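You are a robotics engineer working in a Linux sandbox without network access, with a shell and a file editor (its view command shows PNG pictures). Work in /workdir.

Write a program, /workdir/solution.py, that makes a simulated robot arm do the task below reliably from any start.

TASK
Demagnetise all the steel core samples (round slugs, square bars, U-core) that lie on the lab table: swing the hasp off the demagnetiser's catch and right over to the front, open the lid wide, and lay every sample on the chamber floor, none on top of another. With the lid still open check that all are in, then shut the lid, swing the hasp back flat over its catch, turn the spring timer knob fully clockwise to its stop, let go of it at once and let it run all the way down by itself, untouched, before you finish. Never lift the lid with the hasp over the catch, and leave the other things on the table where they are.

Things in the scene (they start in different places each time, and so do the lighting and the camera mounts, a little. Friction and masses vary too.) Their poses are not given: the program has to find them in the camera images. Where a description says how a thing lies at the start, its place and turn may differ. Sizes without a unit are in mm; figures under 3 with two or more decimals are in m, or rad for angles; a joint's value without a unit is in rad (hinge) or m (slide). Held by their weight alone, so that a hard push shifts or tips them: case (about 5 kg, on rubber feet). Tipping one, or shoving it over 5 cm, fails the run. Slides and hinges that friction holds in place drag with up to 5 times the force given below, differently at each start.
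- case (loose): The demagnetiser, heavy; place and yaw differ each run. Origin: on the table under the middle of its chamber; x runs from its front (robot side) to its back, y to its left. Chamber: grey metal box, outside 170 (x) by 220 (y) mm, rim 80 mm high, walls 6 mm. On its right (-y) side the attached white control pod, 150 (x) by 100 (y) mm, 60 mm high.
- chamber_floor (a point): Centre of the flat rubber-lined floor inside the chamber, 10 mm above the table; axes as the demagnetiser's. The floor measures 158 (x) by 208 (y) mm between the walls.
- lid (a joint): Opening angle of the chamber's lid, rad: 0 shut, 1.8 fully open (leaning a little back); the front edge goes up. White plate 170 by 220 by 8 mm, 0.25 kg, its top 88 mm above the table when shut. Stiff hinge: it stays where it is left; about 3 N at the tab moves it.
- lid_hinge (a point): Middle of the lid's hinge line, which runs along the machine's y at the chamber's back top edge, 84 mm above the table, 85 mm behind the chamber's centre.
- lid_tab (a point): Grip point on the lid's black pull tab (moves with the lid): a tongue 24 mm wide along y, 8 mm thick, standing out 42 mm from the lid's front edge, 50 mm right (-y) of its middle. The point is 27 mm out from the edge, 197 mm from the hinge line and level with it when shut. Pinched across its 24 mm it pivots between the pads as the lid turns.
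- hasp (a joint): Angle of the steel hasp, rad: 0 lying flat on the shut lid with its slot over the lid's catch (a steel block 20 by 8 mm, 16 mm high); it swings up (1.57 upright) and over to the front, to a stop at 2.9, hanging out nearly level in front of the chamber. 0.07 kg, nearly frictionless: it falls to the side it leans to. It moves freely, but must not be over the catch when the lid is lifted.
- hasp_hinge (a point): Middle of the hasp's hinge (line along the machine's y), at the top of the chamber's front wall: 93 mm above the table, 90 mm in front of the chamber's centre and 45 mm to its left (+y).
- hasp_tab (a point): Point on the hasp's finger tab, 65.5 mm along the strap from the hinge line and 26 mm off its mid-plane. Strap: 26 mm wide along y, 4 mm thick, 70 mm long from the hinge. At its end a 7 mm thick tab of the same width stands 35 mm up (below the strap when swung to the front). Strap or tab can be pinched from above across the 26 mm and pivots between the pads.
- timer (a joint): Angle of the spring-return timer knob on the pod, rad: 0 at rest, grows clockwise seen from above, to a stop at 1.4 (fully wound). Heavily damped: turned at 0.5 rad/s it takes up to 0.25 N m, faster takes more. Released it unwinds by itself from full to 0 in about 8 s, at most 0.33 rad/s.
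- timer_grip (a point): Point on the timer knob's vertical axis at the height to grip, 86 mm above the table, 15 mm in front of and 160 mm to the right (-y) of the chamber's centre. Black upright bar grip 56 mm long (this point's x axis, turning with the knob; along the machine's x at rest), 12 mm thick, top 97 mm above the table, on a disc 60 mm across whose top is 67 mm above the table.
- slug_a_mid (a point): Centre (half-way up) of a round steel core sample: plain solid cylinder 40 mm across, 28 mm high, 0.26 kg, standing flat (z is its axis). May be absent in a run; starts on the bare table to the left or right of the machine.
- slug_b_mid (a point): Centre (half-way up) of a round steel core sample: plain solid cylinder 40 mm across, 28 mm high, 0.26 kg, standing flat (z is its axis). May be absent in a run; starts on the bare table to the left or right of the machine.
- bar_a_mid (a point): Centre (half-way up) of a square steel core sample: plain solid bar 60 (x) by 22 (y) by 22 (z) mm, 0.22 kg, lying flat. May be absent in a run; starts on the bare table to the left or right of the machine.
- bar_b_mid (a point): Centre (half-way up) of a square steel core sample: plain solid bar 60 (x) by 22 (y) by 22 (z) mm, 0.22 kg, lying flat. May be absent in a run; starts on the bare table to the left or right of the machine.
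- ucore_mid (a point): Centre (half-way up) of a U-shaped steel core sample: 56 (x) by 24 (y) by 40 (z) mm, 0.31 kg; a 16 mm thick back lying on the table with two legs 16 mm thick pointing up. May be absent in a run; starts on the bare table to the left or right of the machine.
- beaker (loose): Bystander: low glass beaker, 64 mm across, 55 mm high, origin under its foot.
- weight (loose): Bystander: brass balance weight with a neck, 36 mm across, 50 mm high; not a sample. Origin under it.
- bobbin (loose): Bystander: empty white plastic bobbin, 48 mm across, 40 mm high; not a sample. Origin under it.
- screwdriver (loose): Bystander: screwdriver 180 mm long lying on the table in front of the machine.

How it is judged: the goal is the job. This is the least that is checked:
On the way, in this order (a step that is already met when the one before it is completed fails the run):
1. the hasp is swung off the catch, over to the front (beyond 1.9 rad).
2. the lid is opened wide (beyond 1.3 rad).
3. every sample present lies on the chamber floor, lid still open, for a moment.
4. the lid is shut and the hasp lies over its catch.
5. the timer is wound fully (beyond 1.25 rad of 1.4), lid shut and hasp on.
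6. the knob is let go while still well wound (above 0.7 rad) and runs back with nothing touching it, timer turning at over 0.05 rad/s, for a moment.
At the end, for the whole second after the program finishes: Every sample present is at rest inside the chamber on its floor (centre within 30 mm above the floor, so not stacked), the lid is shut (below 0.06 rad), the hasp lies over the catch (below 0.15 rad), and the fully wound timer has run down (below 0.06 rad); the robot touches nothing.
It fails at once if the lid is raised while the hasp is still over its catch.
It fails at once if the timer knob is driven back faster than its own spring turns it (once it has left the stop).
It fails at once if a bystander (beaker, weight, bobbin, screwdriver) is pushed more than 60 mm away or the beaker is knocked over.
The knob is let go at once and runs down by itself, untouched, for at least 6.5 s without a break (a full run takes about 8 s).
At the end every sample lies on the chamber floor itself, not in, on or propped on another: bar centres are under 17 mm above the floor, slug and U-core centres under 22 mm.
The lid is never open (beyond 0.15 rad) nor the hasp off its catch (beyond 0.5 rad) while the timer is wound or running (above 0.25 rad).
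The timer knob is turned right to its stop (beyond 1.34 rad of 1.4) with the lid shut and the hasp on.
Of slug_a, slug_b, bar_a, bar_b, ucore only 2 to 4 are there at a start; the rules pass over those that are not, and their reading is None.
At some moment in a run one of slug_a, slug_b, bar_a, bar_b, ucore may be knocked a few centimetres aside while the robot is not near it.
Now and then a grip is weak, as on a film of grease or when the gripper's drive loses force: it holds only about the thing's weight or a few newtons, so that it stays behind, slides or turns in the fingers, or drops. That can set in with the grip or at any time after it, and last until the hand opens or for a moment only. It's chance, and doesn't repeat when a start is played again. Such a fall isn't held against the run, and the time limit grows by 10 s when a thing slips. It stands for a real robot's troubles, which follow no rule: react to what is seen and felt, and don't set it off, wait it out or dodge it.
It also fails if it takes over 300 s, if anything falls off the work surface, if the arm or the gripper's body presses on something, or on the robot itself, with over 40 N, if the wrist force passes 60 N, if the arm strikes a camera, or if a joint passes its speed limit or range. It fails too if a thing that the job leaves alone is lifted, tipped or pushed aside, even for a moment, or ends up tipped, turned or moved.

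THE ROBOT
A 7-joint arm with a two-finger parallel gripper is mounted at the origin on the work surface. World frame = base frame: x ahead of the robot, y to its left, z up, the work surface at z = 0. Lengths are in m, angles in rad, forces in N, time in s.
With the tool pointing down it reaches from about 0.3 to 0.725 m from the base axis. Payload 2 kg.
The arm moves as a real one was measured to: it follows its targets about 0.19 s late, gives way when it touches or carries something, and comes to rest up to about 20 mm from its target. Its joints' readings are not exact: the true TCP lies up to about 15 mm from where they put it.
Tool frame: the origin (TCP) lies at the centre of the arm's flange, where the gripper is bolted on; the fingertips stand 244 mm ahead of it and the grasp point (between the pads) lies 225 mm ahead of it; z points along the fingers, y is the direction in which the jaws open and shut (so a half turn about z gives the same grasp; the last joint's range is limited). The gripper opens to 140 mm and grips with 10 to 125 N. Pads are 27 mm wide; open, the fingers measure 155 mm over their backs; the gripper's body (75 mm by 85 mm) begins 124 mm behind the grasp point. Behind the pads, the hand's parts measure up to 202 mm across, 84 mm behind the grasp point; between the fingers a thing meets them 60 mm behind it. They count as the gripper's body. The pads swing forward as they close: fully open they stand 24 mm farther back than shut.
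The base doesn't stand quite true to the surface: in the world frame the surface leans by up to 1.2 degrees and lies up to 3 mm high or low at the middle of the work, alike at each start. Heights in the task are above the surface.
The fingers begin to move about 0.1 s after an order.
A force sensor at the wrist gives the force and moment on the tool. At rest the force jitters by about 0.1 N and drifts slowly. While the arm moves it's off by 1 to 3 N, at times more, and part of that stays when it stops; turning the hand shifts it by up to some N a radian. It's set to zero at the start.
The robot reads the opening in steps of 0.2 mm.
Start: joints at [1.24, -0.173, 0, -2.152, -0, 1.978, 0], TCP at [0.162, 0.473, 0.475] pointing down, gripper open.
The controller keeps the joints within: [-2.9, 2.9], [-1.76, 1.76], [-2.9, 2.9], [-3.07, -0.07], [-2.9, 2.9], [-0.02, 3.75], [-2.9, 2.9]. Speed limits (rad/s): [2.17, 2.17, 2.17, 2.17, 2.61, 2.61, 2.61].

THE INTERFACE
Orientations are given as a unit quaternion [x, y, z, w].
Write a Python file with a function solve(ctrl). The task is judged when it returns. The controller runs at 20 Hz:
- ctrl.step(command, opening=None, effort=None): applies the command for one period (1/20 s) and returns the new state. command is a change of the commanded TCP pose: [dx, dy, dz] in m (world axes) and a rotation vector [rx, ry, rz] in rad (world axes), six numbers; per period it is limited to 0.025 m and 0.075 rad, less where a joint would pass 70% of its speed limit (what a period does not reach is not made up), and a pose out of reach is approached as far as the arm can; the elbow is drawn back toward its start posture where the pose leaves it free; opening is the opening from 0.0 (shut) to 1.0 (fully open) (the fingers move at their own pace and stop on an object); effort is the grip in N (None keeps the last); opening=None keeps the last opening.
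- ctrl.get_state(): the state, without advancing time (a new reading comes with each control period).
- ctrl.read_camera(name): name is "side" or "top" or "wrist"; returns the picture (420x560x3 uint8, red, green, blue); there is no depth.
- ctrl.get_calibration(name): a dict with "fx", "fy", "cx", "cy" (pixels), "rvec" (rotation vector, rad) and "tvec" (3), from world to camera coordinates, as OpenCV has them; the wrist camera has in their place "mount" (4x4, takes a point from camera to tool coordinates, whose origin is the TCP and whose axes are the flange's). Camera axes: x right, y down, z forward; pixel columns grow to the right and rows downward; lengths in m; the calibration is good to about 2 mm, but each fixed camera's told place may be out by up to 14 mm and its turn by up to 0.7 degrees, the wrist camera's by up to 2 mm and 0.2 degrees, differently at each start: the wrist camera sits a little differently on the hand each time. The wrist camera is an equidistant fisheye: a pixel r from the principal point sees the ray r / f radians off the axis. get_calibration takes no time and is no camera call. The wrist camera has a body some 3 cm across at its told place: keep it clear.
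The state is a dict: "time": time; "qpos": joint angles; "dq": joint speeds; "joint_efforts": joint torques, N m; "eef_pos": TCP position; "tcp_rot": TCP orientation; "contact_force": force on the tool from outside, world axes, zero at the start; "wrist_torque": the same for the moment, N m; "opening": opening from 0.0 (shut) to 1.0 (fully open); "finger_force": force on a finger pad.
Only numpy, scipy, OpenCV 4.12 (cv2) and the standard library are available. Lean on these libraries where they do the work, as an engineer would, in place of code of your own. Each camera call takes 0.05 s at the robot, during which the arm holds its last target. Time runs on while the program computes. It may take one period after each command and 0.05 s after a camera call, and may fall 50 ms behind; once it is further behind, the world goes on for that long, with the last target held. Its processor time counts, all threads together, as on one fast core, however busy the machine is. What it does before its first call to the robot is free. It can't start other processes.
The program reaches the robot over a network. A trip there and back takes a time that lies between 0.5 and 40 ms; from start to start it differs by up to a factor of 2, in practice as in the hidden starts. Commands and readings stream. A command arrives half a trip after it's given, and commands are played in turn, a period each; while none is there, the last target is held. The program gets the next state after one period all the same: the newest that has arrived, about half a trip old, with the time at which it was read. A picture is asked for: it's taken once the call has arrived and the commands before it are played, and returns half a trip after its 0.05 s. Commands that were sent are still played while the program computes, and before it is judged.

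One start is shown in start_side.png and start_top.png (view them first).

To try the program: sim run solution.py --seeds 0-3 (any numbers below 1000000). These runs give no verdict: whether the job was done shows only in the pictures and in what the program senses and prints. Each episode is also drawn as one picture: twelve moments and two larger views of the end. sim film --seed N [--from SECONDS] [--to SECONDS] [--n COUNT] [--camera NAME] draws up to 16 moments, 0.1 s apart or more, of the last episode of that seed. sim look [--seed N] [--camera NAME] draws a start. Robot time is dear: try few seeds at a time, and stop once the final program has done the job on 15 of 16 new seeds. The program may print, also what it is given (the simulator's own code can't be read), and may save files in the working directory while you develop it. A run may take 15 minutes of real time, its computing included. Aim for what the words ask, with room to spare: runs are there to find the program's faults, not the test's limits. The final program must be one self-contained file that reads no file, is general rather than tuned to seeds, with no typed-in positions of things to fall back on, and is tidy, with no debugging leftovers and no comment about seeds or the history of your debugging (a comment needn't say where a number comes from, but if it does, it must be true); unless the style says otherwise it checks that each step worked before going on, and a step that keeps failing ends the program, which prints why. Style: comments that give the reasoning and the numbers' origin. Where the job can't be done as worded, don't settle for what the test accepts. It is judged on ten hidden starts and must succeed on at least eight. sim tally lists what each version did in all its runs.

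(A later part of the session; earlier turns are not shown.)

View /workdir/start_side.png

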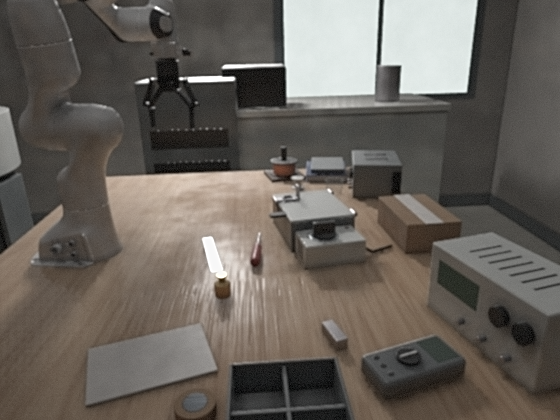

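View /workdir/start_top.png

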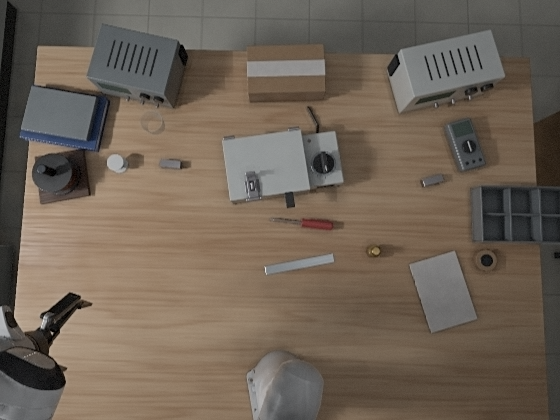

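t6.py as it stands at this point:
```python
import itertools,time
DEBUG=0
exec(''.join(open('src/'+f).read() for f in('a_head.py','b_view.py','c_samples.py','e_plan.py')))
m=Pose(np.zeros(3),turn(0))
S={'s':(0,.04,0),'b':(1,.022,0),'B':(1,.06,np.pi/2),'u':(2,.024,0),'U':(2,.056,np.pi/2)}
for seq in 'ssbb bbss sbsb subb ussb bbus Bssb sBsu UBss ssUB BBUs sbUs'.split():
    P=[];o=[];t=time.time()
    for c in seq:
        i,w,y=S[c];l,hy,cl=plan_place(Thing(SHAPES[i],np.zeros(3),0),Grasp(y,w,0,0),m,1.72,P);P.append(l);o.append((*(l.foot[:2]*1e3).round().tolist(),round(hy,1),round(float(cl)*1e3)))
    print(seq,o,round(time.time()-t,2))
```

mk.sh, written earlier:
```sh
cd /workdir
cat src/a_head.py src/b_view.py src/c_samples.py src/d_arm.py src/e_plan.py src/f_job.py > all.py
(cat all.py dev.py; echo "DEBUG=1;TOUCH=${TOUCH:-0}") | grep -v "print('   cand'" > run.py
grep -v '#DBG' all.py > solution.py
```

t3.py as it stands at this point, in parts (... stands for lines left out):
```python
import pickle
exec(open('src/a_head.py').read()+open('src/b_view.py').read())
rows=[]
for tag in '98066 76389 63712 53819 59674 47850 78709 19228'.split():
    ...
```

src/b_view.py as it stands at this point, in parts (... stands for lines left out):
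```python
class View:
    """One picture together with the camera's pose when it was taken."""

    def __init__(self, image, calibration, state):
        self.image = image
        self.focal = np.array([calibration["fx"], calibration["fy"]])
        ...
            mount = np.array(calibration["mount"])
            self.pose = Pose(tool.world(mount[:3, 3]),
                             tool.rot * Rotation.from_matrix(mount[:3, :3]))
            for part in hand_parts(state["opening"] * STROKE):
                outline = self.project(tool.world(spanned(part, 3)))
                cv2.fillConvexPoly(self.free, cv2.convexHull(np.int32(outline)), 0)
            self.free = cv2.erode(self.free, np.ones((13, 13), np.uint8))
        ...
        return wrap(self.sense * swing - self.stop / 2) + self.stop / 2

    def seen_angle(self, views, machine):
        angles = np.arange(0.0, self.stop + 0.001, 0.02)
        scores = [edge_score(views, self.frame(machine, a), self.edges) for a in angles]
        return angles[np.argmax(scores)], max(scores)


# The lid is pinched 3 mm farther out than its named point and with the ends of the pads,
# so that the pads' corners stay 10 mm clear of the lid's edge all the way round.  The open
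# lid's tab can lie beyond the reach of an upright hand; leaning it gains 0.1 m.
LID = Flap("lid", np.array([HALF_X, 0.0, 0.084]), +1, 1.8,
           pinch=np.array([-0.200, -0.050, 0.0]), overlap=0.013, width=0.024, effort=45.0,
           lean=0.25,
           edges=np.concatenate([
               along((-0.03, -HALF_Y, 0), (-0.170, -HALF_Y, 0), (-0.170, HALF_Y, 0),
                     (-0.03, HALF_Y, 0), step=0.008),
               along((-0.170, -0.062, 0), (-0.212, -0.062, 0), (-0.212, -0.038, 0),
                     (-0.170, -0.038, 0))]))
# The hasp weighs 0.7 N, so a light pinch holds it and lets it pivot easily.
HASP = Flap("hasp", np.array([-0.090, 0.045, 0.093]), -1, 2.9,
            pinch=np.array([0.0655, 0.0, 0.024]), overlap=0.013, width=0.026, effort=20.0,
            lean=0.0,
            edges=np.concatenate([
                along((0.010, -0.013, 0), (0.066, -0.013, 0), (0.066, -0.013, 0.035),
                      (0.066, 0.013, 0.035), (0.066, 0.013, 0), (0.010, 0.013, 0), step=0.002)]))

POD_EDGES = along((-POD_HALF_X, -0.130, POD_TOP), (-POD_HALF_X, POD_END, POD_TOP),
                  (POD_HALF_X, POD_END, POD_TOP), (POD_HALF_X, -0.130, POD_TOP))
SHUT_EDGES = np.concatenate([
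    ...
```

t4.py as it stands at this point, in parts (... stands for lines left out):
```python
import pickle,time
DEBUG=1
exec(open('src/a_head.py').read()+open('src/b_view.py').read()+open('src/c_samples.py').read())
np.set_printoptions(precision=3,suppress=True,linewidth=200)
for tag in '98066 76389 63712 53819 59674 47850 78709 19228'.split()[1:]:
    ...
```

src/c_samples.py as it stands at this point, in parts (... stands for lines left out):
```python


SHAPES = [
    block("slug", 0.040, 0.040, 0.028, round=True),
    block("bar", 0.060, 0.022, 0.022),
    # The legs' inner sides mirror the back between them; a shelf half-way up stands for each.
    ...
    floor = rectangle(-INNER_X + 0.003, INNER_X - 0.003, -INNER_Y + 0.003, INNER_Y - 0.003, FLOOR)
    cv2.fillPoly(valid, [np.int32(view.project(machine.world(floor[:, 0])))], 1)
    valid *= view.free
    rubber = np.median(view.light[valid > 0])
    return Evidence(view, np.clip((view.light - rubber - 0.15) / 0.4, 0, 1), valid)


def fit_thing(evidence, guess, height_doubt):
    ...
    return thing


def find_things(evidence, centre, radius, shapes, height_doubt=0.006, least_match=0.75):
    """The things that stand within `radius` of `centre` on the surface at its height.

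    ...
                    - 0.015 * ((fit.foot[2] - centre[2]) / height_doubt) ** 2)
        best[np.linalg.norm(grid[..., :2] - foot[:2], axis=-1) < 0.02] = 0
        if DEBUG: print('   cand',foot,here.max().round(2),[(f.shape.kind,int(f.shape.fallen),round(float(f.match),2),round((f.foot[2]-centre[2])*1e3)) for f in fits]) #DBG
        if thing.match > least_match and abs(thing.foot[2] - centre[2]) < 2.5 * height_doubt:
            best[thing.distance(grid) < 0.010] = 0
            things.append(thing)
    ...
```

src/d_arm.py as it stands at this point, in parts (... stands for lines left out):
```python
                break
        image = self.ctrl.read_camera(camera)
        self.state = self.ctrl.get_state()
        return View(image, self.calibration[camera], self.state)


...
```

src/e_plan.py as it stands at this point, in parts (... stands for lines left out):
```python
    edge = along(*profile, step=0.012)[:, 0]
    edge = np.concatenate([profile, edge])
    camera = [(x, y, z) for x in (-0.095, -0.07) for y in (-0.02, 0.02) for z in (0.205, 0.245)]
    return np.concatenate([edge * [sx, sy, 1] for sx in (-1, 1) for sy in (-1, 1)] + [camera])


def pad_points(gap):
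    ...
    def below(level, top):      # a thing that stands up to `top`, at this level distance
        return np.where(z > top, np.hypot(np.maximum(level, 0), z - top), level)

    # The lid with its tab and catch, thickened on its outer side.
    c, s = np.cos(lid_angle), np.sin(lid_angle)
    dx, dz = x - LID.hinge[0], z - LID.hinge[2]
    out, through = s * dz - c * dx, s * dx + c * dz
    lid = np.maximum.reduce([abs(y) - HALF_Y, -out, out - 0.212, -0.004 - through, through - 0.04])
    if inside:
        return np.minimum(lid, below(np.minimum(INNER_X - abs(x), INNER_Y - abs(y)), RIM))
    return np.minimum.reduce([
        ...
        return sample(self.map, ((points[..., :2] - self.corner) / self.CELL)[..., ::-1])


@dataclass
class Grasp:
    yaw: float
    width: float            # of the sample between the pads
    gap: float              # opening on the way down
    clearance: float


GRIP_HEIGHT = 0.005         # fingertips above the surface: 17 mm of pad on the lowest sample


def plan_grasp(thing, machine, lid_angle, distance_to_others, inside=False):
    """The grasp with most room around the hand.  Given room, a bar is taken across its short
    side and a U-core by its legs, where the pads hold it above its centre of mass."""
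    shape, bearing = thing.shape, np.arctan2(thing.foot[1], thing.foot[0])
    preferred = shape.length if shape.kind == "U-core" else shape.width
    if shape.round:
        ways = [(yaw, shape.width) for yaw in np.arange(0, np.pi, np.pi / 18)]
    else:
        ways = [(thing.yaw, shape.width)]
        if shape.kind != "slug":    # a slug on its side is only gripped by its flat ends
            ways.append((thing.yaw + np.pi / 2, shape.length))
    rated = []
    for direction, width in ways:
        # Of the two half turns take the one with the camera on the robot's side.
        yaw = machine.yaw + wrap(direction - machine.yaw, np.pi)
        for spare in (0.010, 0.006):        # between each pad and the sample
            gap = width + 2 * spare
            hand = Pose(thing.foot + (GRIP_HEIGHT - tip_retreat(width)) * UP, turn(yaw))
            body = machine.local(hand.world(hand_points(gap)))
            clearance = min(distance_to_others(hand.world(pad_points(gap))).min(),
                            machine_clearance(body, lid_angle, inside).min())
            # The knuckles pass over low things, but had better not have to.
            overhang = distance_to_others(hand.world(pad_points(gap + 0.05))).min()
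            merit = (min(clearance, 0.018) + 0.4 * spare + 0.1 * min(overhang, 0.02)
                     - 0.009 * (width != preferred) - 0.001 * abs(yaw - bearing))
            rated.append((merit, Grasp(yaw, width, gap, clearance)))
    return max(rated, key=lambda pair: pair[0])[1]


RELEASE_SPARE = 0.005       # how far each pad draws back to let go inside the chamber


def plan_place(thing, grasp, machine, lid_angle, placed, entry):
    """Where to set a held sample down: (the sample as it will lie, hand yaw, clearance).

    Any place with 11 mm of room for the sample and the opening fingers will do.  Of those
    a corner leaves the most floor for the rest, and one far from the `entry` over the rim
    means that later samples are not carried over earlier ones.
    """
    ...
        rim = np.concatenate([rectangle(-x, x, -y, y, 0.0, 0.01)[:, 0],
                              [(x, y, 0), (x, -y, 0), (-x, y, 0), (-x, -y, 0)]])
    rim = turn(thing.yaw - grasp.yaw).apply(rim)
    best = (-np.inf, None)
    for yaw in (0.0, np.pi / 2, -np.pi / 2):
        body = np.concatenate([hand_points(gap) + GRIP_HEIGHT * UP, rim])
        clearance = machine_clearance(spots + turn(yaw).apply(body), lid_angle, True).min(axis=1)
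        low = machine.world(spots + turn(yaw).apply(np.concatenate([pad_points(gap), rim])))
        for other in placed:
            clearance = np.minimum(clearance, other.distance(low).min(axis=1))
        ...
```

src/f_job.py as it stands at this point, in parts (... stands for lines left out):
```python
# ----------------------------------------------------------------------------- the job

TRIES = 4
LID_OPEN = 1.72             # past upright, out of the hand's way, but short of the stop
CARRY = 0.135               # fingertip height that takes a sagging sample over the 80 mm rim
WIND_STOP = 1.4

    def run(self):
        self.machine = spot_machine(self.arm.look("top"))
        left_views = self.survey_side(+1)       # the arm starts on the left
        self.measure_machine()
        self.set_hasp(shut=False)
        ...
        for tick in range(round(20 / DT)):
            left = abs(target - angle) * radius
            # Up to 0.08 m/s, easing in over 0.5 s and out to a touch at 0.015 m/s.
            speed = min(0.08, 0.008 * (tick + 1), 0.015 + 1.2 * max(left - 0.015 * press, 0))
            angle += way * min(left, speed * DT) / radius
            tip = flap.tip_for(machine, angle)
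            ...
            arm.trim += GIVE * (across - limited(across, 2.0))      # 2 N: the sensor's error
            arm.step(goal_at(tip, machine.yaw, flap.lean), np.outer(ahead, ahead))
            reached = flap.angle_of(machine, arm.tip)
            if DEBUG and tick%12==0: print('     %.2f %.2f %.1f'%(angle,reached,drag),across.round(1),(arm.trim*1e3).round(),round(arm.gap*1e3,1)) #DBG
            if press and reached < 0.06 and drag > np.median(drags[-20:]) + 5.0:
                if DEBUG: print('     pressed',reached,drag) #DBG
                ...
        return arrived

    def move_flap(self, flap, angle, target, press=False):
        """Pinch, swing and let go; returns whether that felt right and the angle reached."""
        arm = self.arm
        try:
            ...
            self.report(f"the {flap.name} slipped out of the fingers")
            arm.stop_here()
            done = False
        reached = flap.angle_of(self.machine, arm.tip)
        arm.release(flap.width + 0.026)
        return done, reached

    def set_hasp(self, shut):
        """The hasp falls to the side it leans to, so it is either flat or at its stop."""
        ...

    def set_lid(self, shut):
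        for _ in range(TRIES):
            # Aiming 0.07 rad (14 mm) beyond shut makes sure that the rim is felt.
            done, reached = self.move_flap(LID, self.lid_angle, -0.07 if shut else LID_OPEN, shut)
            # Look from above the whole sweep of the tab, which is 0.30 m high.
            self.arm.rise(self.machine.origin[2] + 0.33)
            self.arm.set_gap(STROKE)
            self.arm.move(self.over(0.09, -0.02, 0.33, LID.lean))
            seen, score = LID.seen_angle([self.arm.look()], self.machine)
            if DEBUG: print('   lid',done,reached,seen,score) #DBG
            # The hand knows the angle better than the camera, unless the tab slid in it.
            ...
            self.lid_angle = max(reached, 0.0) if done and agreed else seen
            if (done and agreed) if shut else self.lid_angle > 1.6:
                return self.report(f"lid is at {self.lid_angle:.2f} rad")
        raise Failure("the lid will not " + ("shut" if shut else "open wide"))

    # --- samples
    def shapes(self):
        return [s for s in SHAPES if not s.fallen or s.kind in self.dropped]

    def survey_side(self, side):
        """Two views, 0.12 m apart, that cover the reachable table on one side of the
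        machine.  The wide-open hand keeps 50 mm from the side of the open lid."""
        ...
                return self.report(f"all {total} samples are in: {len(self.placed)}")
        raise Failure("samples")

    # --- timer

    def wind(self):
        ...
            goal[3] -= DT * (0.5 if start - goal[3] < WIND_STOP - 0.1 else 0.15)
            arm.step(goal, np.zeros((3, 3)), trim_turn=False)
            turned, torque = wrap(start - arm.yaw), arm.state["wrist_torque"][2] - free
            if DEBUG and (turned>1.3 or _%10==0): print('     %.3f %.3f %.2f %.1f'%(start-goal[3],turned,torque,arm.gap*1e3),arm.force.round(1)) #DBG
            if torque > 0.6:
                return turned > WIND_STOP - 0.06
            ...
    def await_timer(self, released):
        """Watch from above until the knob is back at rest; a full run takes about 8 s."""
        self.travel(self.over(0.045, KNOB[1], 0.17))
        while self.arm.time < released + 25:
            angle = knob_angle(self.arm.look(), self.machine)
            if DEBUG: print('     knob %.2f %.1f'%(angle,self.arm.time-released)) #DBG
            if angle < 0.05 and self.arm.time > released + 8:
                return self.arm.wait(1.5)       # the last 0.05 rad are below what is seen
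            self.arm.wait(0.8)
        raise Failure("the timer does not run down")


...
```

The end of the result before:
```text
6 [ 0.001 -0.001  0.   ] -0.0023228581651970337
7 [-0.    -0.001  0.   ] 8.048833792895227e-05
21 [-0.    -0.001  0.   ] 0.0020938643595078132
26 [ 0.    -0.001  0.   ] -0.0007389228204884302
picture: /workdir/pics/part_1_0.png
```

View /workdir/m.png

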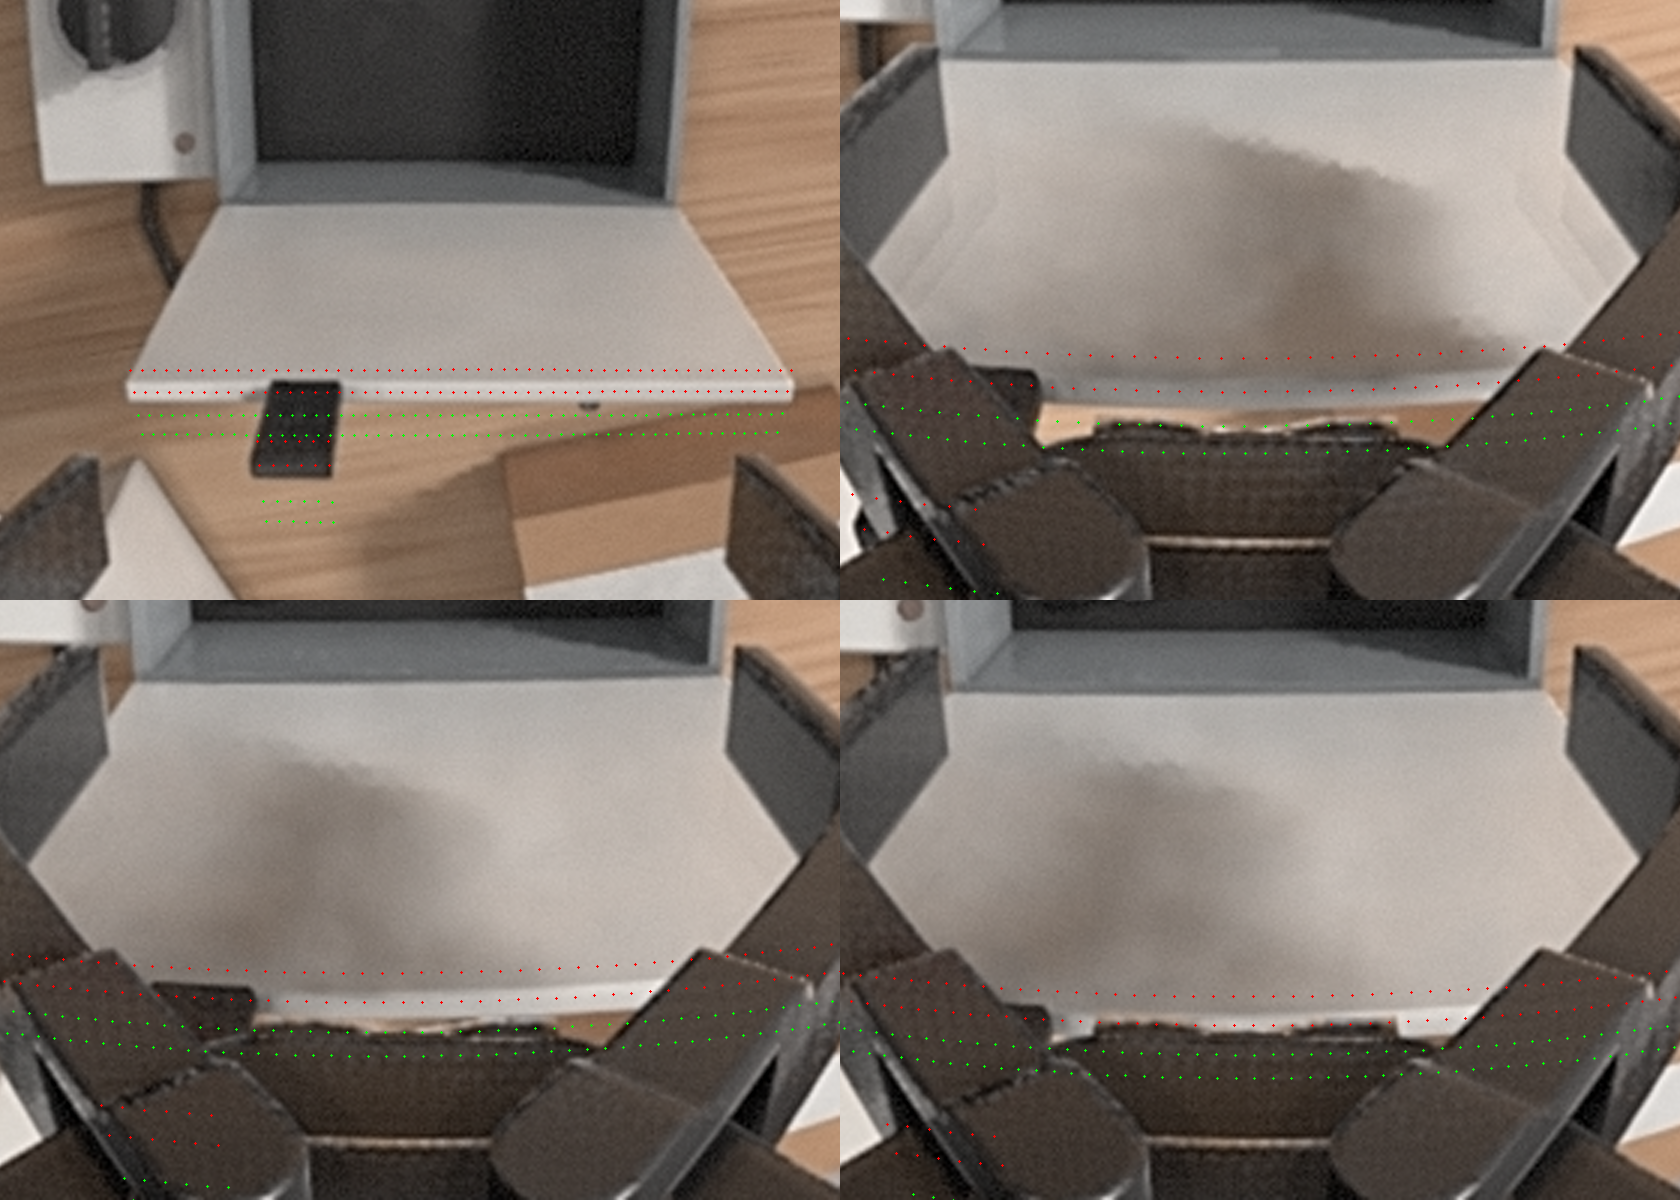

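```bash
cd /workdir; sim film --seed 0 --from 22 --to 27.6 --n 12 --camera wrist; sim film --seed 0 --from 22 --to 27.6 --n 4 --camera side
```

View /workdir/pics/part_2_0.png

View /workdir/pics/part_3_0.png

View /workdir/pics/part_1_0.png

```text
picture: /workdir/pics/part_2_0.png
picture: /workdir/pics/part_3_0.png
```

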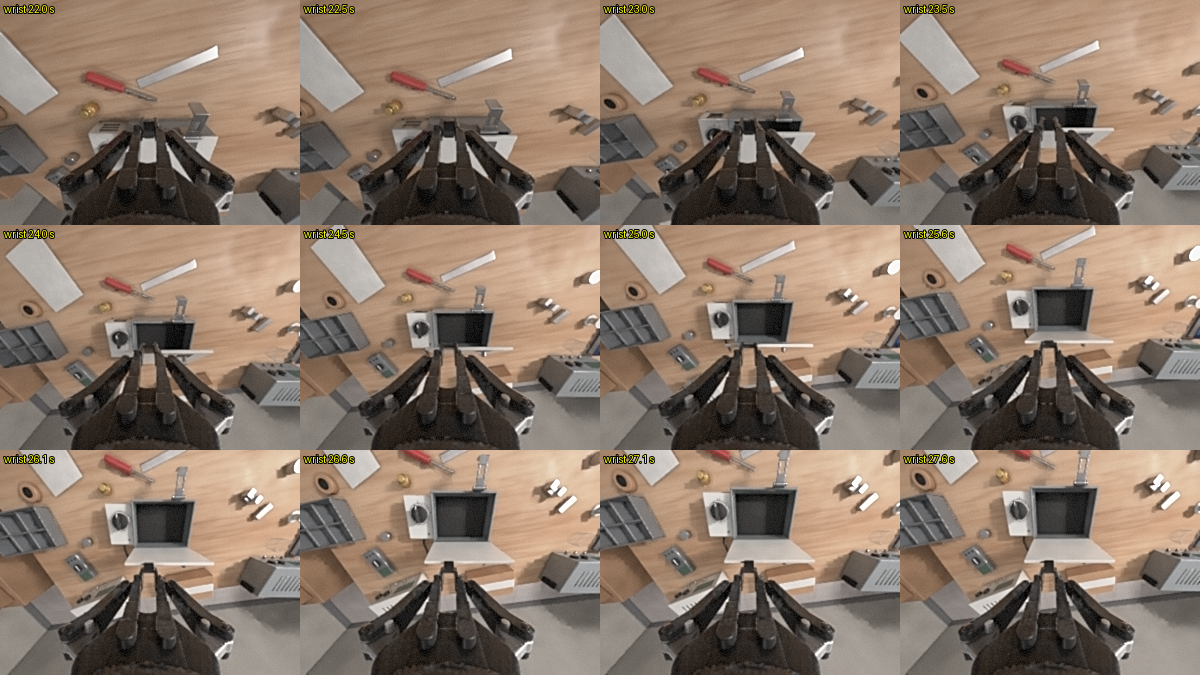

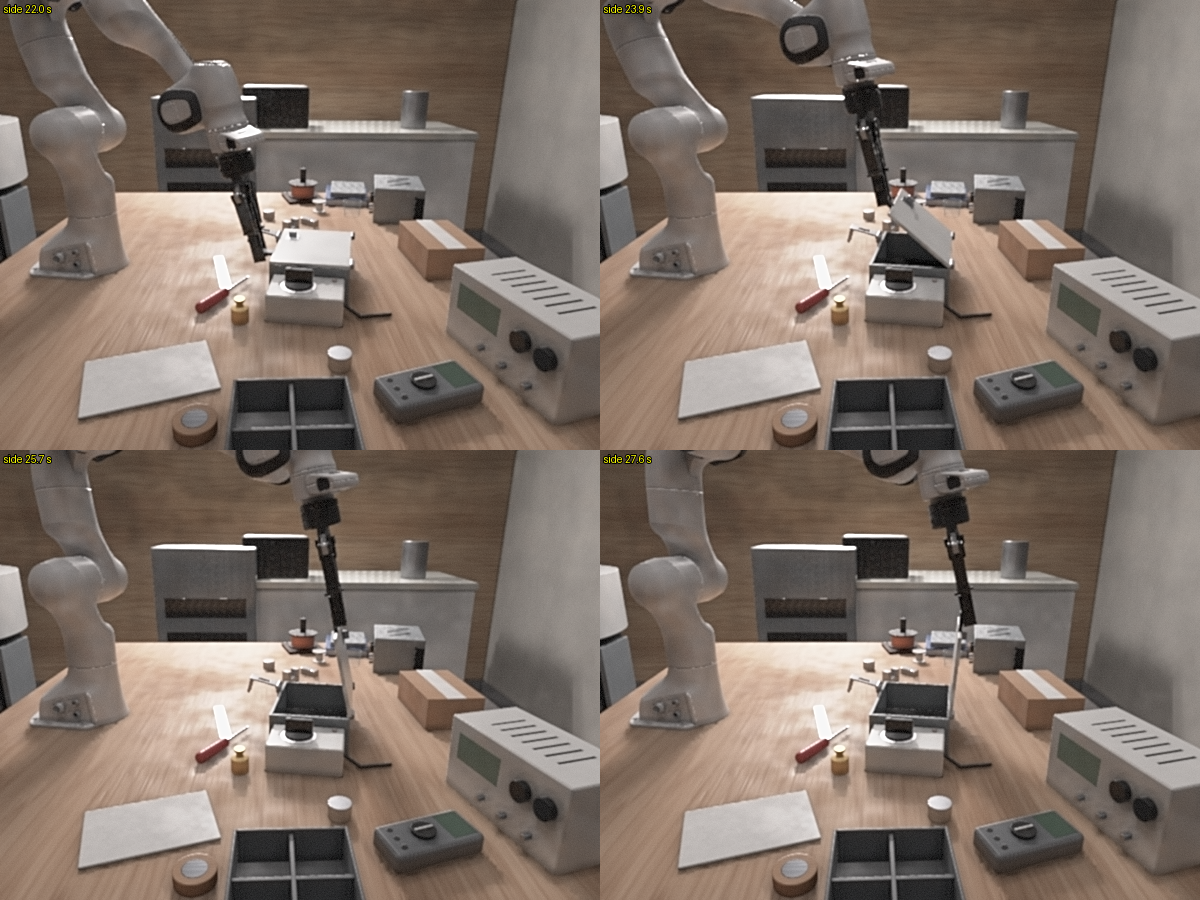

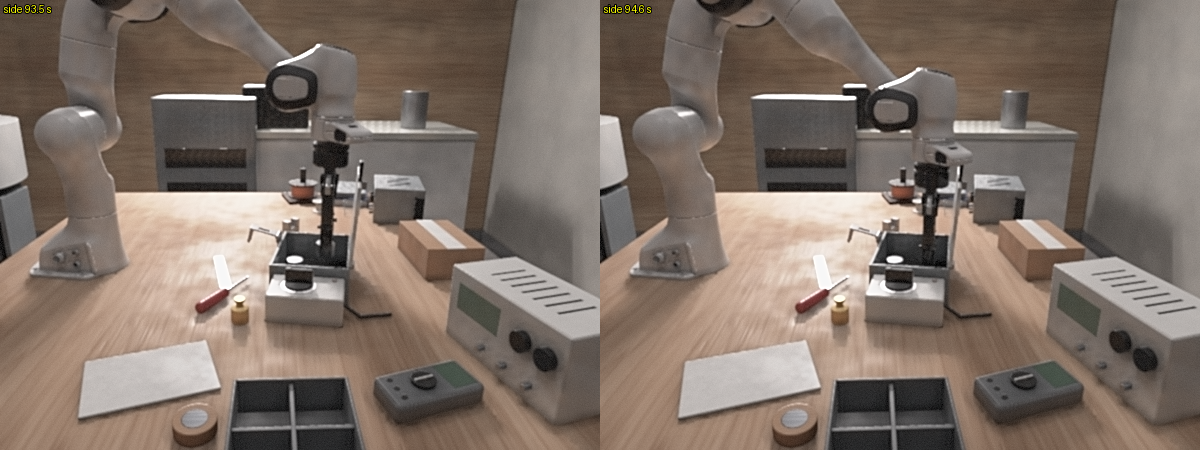

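```bash
cd /workdir; python3 - <<'E'
def sub(s,a,b):
    assert a in s,a
    return s.replace(a,b)
s=open('src/b_view.py').read()
s=sub(s,"def __init__(self, image, calibration, state):","def __init__(self, image, calibration, state, holding=False):")
s=sub(s,'''            for part in hand_parts(state["opening"] * STROKE):
''','''            parts = hand_parts(state["opening"] * STROKE)
            if holding:     # a box round the largest sample
                parts.append(np.array([(x, y, TIP + z) for x in (-0.033, 0.033)
                                       for y in (-0.03, 0.03) for z in (-0.035, 0.01)]))
            for part in parts:
''')
a=s.index('# The lid is pinched'); b=s.index('POD_EDGES =')
s=s[:a]+'''# The lid is pinched 3 mm farther out than its named point and with the ends of the pads,
# so that the pads' corners stay 10 mm clear of the lid's edge all the way round.  A tab
# that pivots under load creeps in the pads; a firm pinch keeps that small.  The open lid's
# tab can lie beyond the reach of an upright hand, so the hand leans.
LID = Flap("lid", np.array([HALF_X, 0.0, 0.084]), +1, 1.8,
           pinch=np.array([-0.200, -0.050, 0.0]), overlap=0.015, width=0.024,
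           effort=80.0, lean=0.25,
           edges=np.concatenate([along(*line, step=step) for z in (-0.004, 0.004) for line, step in (
               ([(-0.03, -HALF_Y, z), (-0.170, -HALF_Y, z), (-0.170, HALF_Y, z),
                 (-0.03, HALF_Y, z)], 0.008),
               ([(-0.170, -0.062, z), (-0.212, -0.062, z), (-0.212, -0.038, z),
                 (-0.170, -0.038, z)], 0.004))]))
# The hasp weighs 0.7 N, so a light pinch holds it and lets it pivot easily.
HASP = Flap("hasp", np.array([-0.090, 0.045, 0.093]), -1, 2.9,
            pinch=np.array([0.0655, 0.0, 0.024]), overlap=0.013, width=0.026,
            effort=15.0, lean=0.0,
            edges=along((0.010, -0.013, 0), (0.066, -0.013, 0), (0.066, -0.013, 0.035),
                        (0.066, 0.013, 0.035), (0.066, 0.013, 0), (0.010, 0.013, 0), step=0.002))

'''+s[b:]
s=sub(s,"self.stop + 0.001, 0.02)","self.stop + 0.001, 0.015)")
open('src/b_view.py','w').write(s)

s=open('src/c_samples.py').read()
s=sub(s,'''    block("slug", 0.040, 0.040, 0.028, round=True),''','''    Shape("slug", 0.040, 0.040, 0.028, ((0, 0, 0.0394, 0.0394, 0.028),), round=True),''')
s=sub(s,'''    rubber = np.median(view.light[valid > 0])
    return Evidence(view, np.clip((view.light - rubber - 0.15) / 0.4, 0, 1), valid)
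''','''    light = np.exp(view.light)
    rubber = np.median(light[valid > 0])
    # Scaling by the brightest patch close by puts an edge half-way up its blurred step.
    bright = cv2.dilate(cv2.medianBlur(light, 5) * valid, np.ones((7, 7), np.uint8))
    steel = (light - rubber) / np.maximum(bright - rubber, rubber)
    return Evidence(view, np.clip(steel, 0, 1), valid)
''')
open('src/c_samples.py','w').write(s)

s=open('src/d_arm.py').read()
s=sub(s,"self.calibration[camera], self.state)","self.calibration[camera], self.state, self.held is not None)")
open('src/d_arm.py','w').write(s)

s=open('src/e_plan.py').read()
s=sub(s,'''    return np.concatenate([edge * [sx, sy, 1] for sx in (-1, 1) for sy in (-1, 1)] + [camera])
''','''    # The Panda's last link has a wing just above the flange, out to 0.1 m on one diagonal.
    wing = [along((0.045, 0.01, z), (0.082, -0.035, z), (0.075, -0.075, z), (0.035, -0.082, z),
                  (-0.01, -0.045, z), step=0.012)[:, 0] for z in (0.246, 0.268, 0.290)]
    return np.concatenate([edge * [sx, sy, 1] for sx in (-1, 1) for sy in (-1, 1)]
                          + [camera] + wing)
''')
s=sub(s,'''    # The lid with its tab and catch, thickened on its outer side.
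''','''    # The lid and its tab, thickened on the outer side so that no point can lie beyond them.
''')
s=sub(s,'''    lid = np.maximum.reduce([abs(y) - HALF_Y, -out, out - 0.212, -0.004 - through, through - 0.04])
''','''    face_on = np.minimum(outline_distance(out - 0.085, y, 0.170, 2 * HALF_Y),
                         outline_distance(out - 0.191, y + 0.050, 0.042, 0.024))
    lid = np.maximum(face_on, np.maximum(-0.004 - through, through - 0.06))
''')
a=s.index('@dataclass\nclass Grasp'); b=s.index('RELEASE_SPARE =')
s=s[:a]+'''@dataclass
class Grasp:
    yaw: float
    shift: float            # of the pads from the sample's middle, across the jaws' direction
    width: float            # of the sample between the pads
    gap: float              # opening on the way down
    clearance: float = 0.0

    def tip(self, foot, yaw):
        """Where the (shut) fingertips are when the sample stands at `foot`.  They end 5 mm
        above the surface, which leaves 17 mm of pad on the lowest sample."""
        return foot + turn(yaw).apply([self.shift, 0.0, 0.005 - tip_retreat(self.width)])


def plan_grasp(thing, machine, lid_angle, distance_to_others, inside=False):
    """The grasp with most room around the hand.  Given room, a bar is taken across its short
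    side and a U-core by its legs, where the pads hold it above its centre of mass."""
    shape, bearing = thing.shape, np.arctan2(thing.foot[1], thing.foot[0])
    preferred = shape.length if shape.kind == "U-core" and not shape.fallen else shape.width
    if shape.round:
        ways = [(yaw, shape.width, 0.0) for yaw in np.arange(0, 2 * np.pi, np.pi / 12)]
    else:
        # A slug on its side is only gripped by its flat ends.
        quarters = (0, 2) if shape.kind == "slug" else range(4)
        ways = [(thing.yaw + k * np.pi / 2, shape.length if k % 2 else shape.width, shift)
                for k in quarters for shift in (0.0, -0.006, 0.006)]
    rated = []
    for direction, width, shift in ways:
        yaw = bearing + wrap(direction - bearing)
        if abs(yaw - bearing) > 2.2:        # the last joint ends at 2.9 rad
            continue
        for spare in (0.010, 0.006):        # between each pad and the sample
            grasp = Grasp(yaw, shift, width, width + 2 * spare)
            hand = Pose(grasp.tip(thing.foot, yaw), turn(yaw))
            body = machine.local(hand.world(hand_points(grasp.gap)))
            grasp.clearance = min(distance_to_others(hand.world(pad_points(grasp.gap))).min(),
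                                  machine_clearance(body, lid_angle, inside).min())
            # The knuckles pass over low things, but had better not have to.
            overhang = distance_to_others(hand.world(pad_points(grasp.gap + 0.05))).min()
            # Everything is counted in metres of clearance; more than 18 mm is no better.
            merit = (min(grasp.clearance, 0.018) + 0.4 * spare + 0.1 * min(overhang, 0.02)
                     - 0.008 * (width != preferred) - 1.1 * abs(shift)
                     - 0.001 * abs(yaw - machine.yaw))
            rated.append((merit, grasp))
    return max(rated, key=lambda pair: pair[0])[1]


'''+s[b:]
s=sub(s,'''    best = (-np.inf, None)
    for yaw in (0.0, np.pi / 2, -np.pi / 2):
        body = np.concatenate([hand_points(gap) + GRIP_HEIGHT * UP, rim])
''','''    tip = grasp.tip(np.zeros(3), 0.0)
    body = np.concatenate([hand_points(gap) + tip, rim])
    footprint = np.concatenate([pad_points(gap) + tip, rim])
    best = (-np.inf, None)
    for yaw in (0.0, -0.4, 0.4, -0.8, -np.pi / 2, np.pi / 2):
''')
s=sub(s,"turn(yaw).apply(np.concatenate([pad_points(gap), rim]))","turn(yaw).apply(footprint)")
open('src/e_plan.py','w').write(s)

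s=open('src/f_job.py').read()
s=sub(s,"LID_OPEN = 1.72             # past upright, out of the hand's way, but short of the stop","LID_OPEN = 1.78             # out of the wrist's way, but not pressed against the stop")
s=sub(s,"# Aiming 0.07 rad (14 mm) beyond shut makes sure that the rim is felt.","# Aiming 0.13 rad (26 mm) beyond shut allows for creep, so the rim is felt.")
s=sub(s,"done, reached = self.move_flap(LID, self.lid_angle, -0.07 if","felt = self.move_flap(LID, self.lid_angle, -0.13 if")
a=s.index("            seen, score = LID"); b=s.index("        raise Failure(\"the lid will not")
s=s[:a]+'''            self.lid_angle = LID.seen_angle([self.arm.look()], self.machine)[0]
            if DEBUG: print('   lid',felt,self.lid_angle) #DBG
            if (felt and self.lid_angle < 0.06) if shut else self.lid_angle > 1.66:
                self.lid_angle *= not shut
                return self.report(f"lid is at {self.lid_angle:.2f} rad")
'''+s[b:]
s=sub(s,'''returns whether that felt right and the angle reached."""''','''returns whether that felt right."""''')
s=sub(s,'''        reached = flap.angle_of(self.machine, arm.tip)
        arm.release(flap.width + 0.026)
        return done, reached
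''','''        arm.release(flap.width + 0.026)
        return done
''')
s=sub(s,"max(left - 0.015 * press, 0)","max(left - 0.022 * press, 0)")
a=s.index("    def survey_side"); b=s.index("    # --- timer")
s=s[:a]+'''    def survey(self, side):
        """Two views, 0.12 m apart, that cover the reachable table to the left of the machine
        (+1), to its right (-1) or in front of it (0).  The wide-open hand keeps 50 mm from
        the side of the open lid."""
        if side:
            y = side * max(0.33, side * self.machine.origin[1] + 0.27)
            places = [(0.48, y + side * 0.04, 0.24), (0.59, y, 0.24)]
        else:
            places = [self.machine.world([-0.10, y, 0.24]) for y in (-0.11, 0.01)]
        places.sort(key=lambda place: np.linalg.norm(place - self.arm.goal[:3]))
        self.arm.set_gap(STROKE)
        return [self.look_from(goal_at(place, 0.0)) for place in places]

    def samples_in(self, views):
        """The samples on the table under these views."""
        centre = np.mean([view.pose.origin for view in views], axis=0)
        centre[2] = self.machine.origin[2]
        evidence = [table_evidence(view, self.machine) for view in views]
        things = find_things(evidence, centre, 0.29, self.shapes())
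        if DEBUG: print('   table',[(t.shape.kind,t.shape.fallen,t.foot.round(3),round(float(t.match),2)) for t in things]) #DBG
        return [thing for thing in things if thing.shape.kind != "bobbin"]

    def look_in_chamber(self):
        if self.arm.held is None:
            self.arm.set_gap(STROKE)
        view = self.look_from(self.over(0.045, 0.0, 0.19))
        self.follow_machine(view, OPEN_EDGES)
        # Nothing but samples can be in there, so a poorer match and any height will do.
        shapes = [s for s in self.shapes() if s.kind != "bobbin"]
        self.placed = find_things([chamber_evidence(view, self.machine)],
                                  self.machine.world([0, 0, FLOOR]), 0.11, shapes,
                                  height_doubt=0.008, least_match=0.45, any_height=True)
        if DEBUG: print('   chamber',[(t.shape.kind,t.shape.fallen,self.machine.local(t.foot).round(3),round(float(t.match),2)) for t in self.placed]) #DBG

    def find_again(self, thing, view, radius):
        """The sample nearest to this one's place in a new view, or None.  The table's height
        is kept: that came from two views, and one view tells it poorly."""
        evidence = [table_evidence(view, self.machine)]
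        near = find_things(evidence, thing.foot, radius, self.shapes(), least_match=0.7)
        near = [t for t in near if t.shape.kind != "bobbin"]
        if not near:
            return None
        found = min(near, key=lambda t: np.linalg.norm(t.foot - thing.foot))
        if DEBUG: print('   again',found.shape.kind,found.shape.fallen,found.foot.round(4),round(found.yaw,2),round(found.match,2)) #DBG
        found.foot[2] = thing.foot[2]
        return fit_thing(evidence, found, height_doubt=0.0001)

    def approach(self, thing, least_room):
        """Bring the open hand over a sample: (the sample as now seen, its grasp), or None if
        it is not there or is too hemmed in."""
        arm, square = self.arm, turn(self.machine.yaw)
        arm.set_gap(0.09)
        # First the camera goes nearly over it, to see what is next to it.
        goal = goal_at(thing.foot + square.apply([0.04, 0.0, 0.15]), self.machine.yaw)
        while self.room_at(goal) < 0.025 or np.hypot(*goal[:2]) > 0.75:
            goal[:3] += square.apply([-0.01, 0.0, 0.0])
        view = self.look_from(goal)
        thing = self.find_again(thing, view, radius=0.12)       # it may have been knocked aside
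        if thing is None:
            return None
        grasp = plan_grasp(thing, self.machine, self.lid_angle, Clutter(view, thing).distance)
        if DEBUG: print('    grasp',np.array([grasp.yaw,grasp.shift,grasp.width,grasp.gap,grasp.clearance])) #DBG
        if grasp.clearance < least_room:
            return None
        # Then it is measured once more with the hand turned as it will grip.
        arm.set_gap(grasp.gap)
        self.travel(goal_at(grasp.tip(thing.foot, grasp.yaw) + 0.11 * UP, grasp.yaw))
        arm.settle(0.004, patience=0.8)
        closer = self.find_again(thing, arm.look(), radius=0.02)
        if closer is None:
            return None
        if not thing.shape.round:
            grasp.yaw += wrap(closer.yaw - thing.yaw, np.pi / 2)
        return closer, grasp

    def pick(self, thing, grasp):
        """Go down on a sample and grip it; False if the fingers did not get round it."""
        arm, tip = self.arm, grasp.tip(thing.foot, grasp.yaw)
        arm.set_gap(grasp.gap)
        self.travel(goal_at(np.r_[tip[:2], arm.goal[2]], grasp.yaw))
        arm.settle(0.002, patience=1.0)
        if TOUCH: #DBG
            arm.lower(tip[2]+.004,.07);r=arm.lower(tip[2]-.015,.015,3.5);print('   TOUCH',r,(arm.tip[2]+tip_retreat(arm.gap)-thing.foot[2])*1e3) #DBG
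            arm.rise(arm.tip[2]+.004,.05);arm.settle(.002,1) #DBG
        if not TOUCH and \\
           arm.lower(tip[2], speed=0.07):
            if DEBUG: print('   touched in pick',(arm.tip[2]-tip[2])*1e3) #DBG
            if arm.tip[2] > tip[2] + 0.010:     # not the table: a finger is on top of something
                return False
            arm.rise(arm.tip[2] + 0.004)
            arm.settle(0.002, patience=1.0)
        # 50 N on each pad is over ten times the heaviest sample's weight.
        return arm.grip(grasp.width, 50.0)

    def lift_clear(self):
        """Straight up, gently while the fingers are still next to things."""
        self.arm.rise(self.arm.goal[2] + 0.03, speed=0.08)
        self.arm.rise(self.machine.origin[2] + CARRY)

    def route_in(self, thing):
        """Waypoints (machine's frame) to the chamber; the last is where the rim is crossed."""
        x, y, _ = self.machine.local(thing.foot)
        if abs(x) < HALF_X and abs(y) < HALF_Y:
            return [(x, y, CARRY)]
        if y > HALF_Y and x > -0.2:     # over the left wall
            return [(-0.02, HALF_Y, CARRY)]
        # Round the pod and its knob, and in between them and the hasp.
        return [(-0.135, y, CARRY), (-0.135, -0.035, CARRY), (-HALF_X, -0.035, CARRY)]

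    def set_down(self, thing, grasp):
        """Carry the sample in hand into the chamber and stand it on the floor."""
        arm, machine = self.arm, self.machine
        route = self.route_in(thing)
        entry = np.array(route[-1][:2])
        for attempt in range(2):
            lying, yaw, room = plan_place(thing, grasp, machine, self.lid_angle, self.placed, entry)
            if DEBUG: print('   place',machine.local(lying.foot).round(3),round(yaw-machine.yaw,2),round(room,4)) #DBG
            tip = grasp.tip(lying.foot, yaw)
            self.lift_clear()
            self.travel(*[goal_at(machine.world(p), yaw) for p in route],
                        goal_at(np.r_[tip[:2], machine.origin[2] + CARRY], yaw), speed=0.25)
            arm.settle(0.003)
            # Its weight leaving the hand (2 to 3 N) and a light push tell that it stands.
            if not arm.lower(tip[2] + 0.012, speed=0.08):
                arm.lower(tip[2] - 0.010, speed=0.025)
            if DEBUG: print('   down',(arm.tip-tip)*1e3) #DBG
            if arm.tip[2] < tip[2] + 0.010 or attempt:
                break
            # Early contact: either another sample has been knocked into this place, or this
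            # one has slid down in the fingers.  After a fresh look only the latter is left.
            self.report("felt something above the floor; looking again")
            self.lift_clear()
            self.look_in_chamber()
            route = []
        arm.release(grasp.width + 2 * RELEASE_SPARE)

    def transfer(self, thing, grasp):
        """Move a sample to a free place in the chamber.  Returns None if that is where it
        ended up, else a guess of where it is now."""
        arm, left_at = self.arm, None
        try:
            if self.pick(thing, grasp):
                self.set_down(thing, grasp)
                self.report(f"set down a {thing.shape.kind}")
            else:
                self.report(f"missed the {thing.shape.kind}")
                arm.release(grasp.gap)
                left_at = thing
        except Slipped:
            arm.stop_here()
            x, y, z = self.machine.local(arm.tip)
            self.report(f"the {thing.shape.kind} slipped out at {x:.2f}, {y:.2f}, {z:.2f} "
                        "from the machine")
            self.dropped.add(thing.shape.kind)
            if abs(x) > HALF_X or abs(y) > HALF_Y:
                left_at = Thing(thing.shape, np.r_[arm.tip[:2], thing.foot[2]], thing.yaw)
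        self.lift_clear()
        if left_at is None or self.dropped:
            self.look_in_chamber()
        return left_at

    def fetch(self, thing, least_room):
        for _ in range(3):
            found = self.approach(thing, least_room)
            thing = self.transfer(*found) if found else None
            if thing is None:
                return

    def perched(self):
        """A sample in the chamber that lies on another, or None.  The lowest is 22 mm high."""
        heights = [self.machine.local(thing.foot)[2] - FLOOR for thing in self.placed]
        return self.placed[np.argmax(heights)] if max(heights, default=0) > 0.016 else None

    def take_down(self, thing):
        """Lift a perched sample off and stand it on free floor."""
        self.report(f"a {thing.shape.kind} seems to lie on another sample")
        self.placed = [other for other in self.placed if other is not thing]

        def distance_to_others(points):
            return np.min([other.distance(points) for other in self.placed]
                          + [np.ones(len(points))], axis=0)

        self.transfer(thing, plan_grasp(thing, self.machine, self.lid_angle, distance_to_others, True))

    def load_samples(self, left_views):
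        """Load what is on the table, then look at the table and the chamber again, until the
        table is clear and as many are in as were ever counted."""
        self.look_in_chamber()
        waiting = self.samples_in(self.survey(-1)) + self.samples_in(left_views)
        total = len(waiting)
        for attempt in range(TRIES):
            for thing in waiting:
                # A hemmed-in sample waits for the next round, when its neighbours are gone.
                self.fetch(thing, least_room=0.004 if attempt == 0 else -0.002)
            waiting = self.samples_in(self.survey(+1)) + self.samples_in(self.survey(-1))
            self.look_in_chamber()
            if not waiting and len(self.placed) < total:
                waiting = self.samples_in(self.survey(0))
            total = max(total, len(waiting) + len(self.placed))
            if self.perched():
                self.take_down(self.perched())
            elif not waiting and len(self.placed) == total > 0:
                if not all(thing.shape.allowed for thing in self.placed):
                    raise Failure("a sample has fallen so that it stands on end")
                return self.report(f"the table is clear and all {total} samples are in")
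        raise Failure(f"of {total} samples {len(self.placed)} are seen in the chamber and "
                      f"{len(waiting)} on the table" + ", one on another" * bool(self.perched()))

'''+s[b:]
s=sub(s,"self.survey_side(+1)       #","self.survey(+1)        #")
a=s.index("        while self.arm.time < released + 25"); b=s.index('        raise Failure("the timer does not')
s=s[:a]+'''        before = WIND_STOP
        while self.arm.time < released + 25:
            angle = knob_angle(self.arm.look(), self.machine)
            if DEBUG: print('     knob %.2f %.1f'%(angle,self.arm.time-released)) #DBG
            # The reading can be 0.1 rad out, so rest is told by the pointer standing still.
            if angle < 0.25 and angle > before - 0.01 and self.arm.time > released + 8:
                return self.arm.wait(0.5)
            before = angle
            self.arm.wait(0.8)
'''+s[b:]
s=sub(s,"(turned>1.3 or _%10==0)","(torque>.6 or _%30==0)")
s=sub(s,"tick%12==0","tick%24==12")
open('src/f_job.py','w').write(s)
s=open('src/c_samples.py').read()
s=sub(s,"height_doubt=0.006, least_match=0.75):","height_doubt=0.006, least_match=0.75,\n                any_height=False):")
s=sub(s,"        if thing.match > least_match and abs(thing.foot[2] - centre[2]) < 2.5 * height_doubt:","        on_surface = any_height or abs(thing.foot[2] - centre[2]) < 2.5 * height_doubt\n        if thing.match > least_match and on_surface:")
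open('src/c_samples.py','w').write(s)
E
bash mk.sh; cat > t6.py <<'E'
import itertools,time
DEBUG=0
exec(open('all.py').read())
m=Pose(np.zeros(3),turn(0))
S={'s':(0,.04,0),'b':(1,.022,0),'B':(1,.06,np.pi/2),'u':(2,.024,0),'U':(2,.056,np.pi/2)}
for la in(1.67,1.75):
 for seq in 'ssbb bbss sbsb sUbb Ussb bbUs Bssb UBss ssUB bUbs'.split():
    P=[];o=[];t=time.time()
    for k,c in enumerate(seq):
        i,w,y=S[c];l,hy,cl=plan_place(Thing(SHAPES[i],np.zeros(3),0),Grasp(y,0,w,0),m,la,P,np.array([-.085,-.035] if k<2 else [-.02,.11]));P.append(l);o.append((*(l.foot[:2]*1e3).round().tolist(),round(float(hy),1),round(float(cl)*1e3)))
    print(seq,o,round(time.time()-t,2))
E
python3 t6.py
```

```text
ssbb [(-48.0, 36.0, 0.0, 11), (4.0, 36.0, 0.0, 12), (-36.0, -44.0, 0.0, 13), (32.0, -52.0, 0.0, 7)] 0.55
bbss [(-36.0, 44.0, 0.0, 13), (-36.0, -44.0, 0.0, 13), (12.0, 8.0, -0.4, 11), (44.0, -60.0, 0.0, 4)] 0.56
sbsb [(-48.0, 36.0, 0.0, 11), (-36.0, -44.0, 0.0, 13), (4.0, 36.0, 0.0, 12), (32.0, -52.0, 0.0, 7)] 0.57
sUbb [(-48.0, 36.0, 0.0, 11), (4.0, 28.0, 0.0, 13), (-36.0, -44.0, 0.0, 13), (32.0, -52.0, 0.0, 7)] 0.58
Ussb [(-52.0, 28.0, 0.0, 13), (4.0, 36.0, 0.0, 13), (-16.0, -36.0, 0.0, 11), (44.0, -60.0, 0.0, 4)] 0.56
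bbUs [(-36.0, 44.0, 0.0, 13), (-36.0, -44.0, 0.0, 13), (12.0, 16.0, -0.4, 11), (44.0, -60.0, 0.0, 4)] 0.63
Bssb [(-52.0, 28.0, 0.0, 12), (4.0, 36.0, 0.0, 13), (-16.0, -36.0, 0.0, 12), (44.0, -60.0, 0.0, 4)] 0.6
UBss [(-52.0, 28.0, 0.0, 13), (-16.0, 28.0, 0.0, 12), (12.0, -36.0, -0.4, 12), (-48.0, -44.0, 0.0, 8)] 0.57
ssUB [(-48.0, 36.0, 0.0, 11), (4.0, 36.0, 0.0, 12), (-28.0, -28.0, -0.4, 11), (-4.0, -80.0, -1.6, 10)] 0.67
bUbs [(-36.0, 44.0, 0.0, 13), (-52.0, -28.0, 0.0, 13), (4.0, -44.0, 0.0, 13), (16.0, 12.0, -0.4, 10)] 0.57
ssbb [(20.0, 36.0, 0.0, 12), (-48.0, 36.0, 0.0, 11), (-36.0, -44.0, 0.0, 13), (36.0, -48.0, 0.0, 9)] 0.54
bbss [(20.0, 44.0, 0.0, 12), (20.0, -44.0, 0.0, 12), (-48.0, -36.0, 0.0, 11), (-48.0, 36.0, 0.0, 11)] 0.57
sbsb [(20.0, 36.0, 0.0, 12), (20.0, -44.0, 0.0, 12), (-48.0, -36.0, 0.0, 11), (-40.0, 48.0, 0.0, 9)] 0.6
sUbb [(20.0, 36.0, 0.0, 12), (-52.0, 28.0, 0.0, 13), (-36.0, -44.0, 0.0, 13), (36.0, -48.0, 0.0, 9)] 0.62
Ussb [(20.0, 28.0, 0.0, 11), (-48.0, 36.0, 0.0, 11), (-48.0, -36.0, 0.0, 11), (20.0, -44.0, 0.0, 12)] 0.58
bbUs [(20.0, 44.0, 0.0, 12), (20.0, -44.0, 0.0, 12), (-52.0, -28.0, 0.0, 13), (-48.0, 44.0, 0.0, 8)] 0.6
Bssb [(20.0, 28.0, 0.0, 11), (-48.0, 36.0, 0.0, 11), (-48.0, -36.0, 0.0, 11), (20.0, -44.0, 0.0, 12)] 0.59
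UBss [(20.0, 28.0, 0.0, 11), (-52.0, 28.0, 0.0, 12), (-16.0, -36.0, 0.0, 11), (36.0, -44.0, 0.0, 8)] 0.6
ssUB [(20.0, 36.0, 0.0, 12), (-48.0, 36.0, 0.0, 11), (-20.0, -32.0, 0.0, 10), (-56.0, -36.0, 0.0, 8)] 0.63
bUbs [(20.0, 44.0, 0.0, 12), (-52.0, 28.0, 0.0, 13), (-36.0, -44.0, 0.0, 13), (20.0, -16.0, 0.0, 12)] 0.66
```

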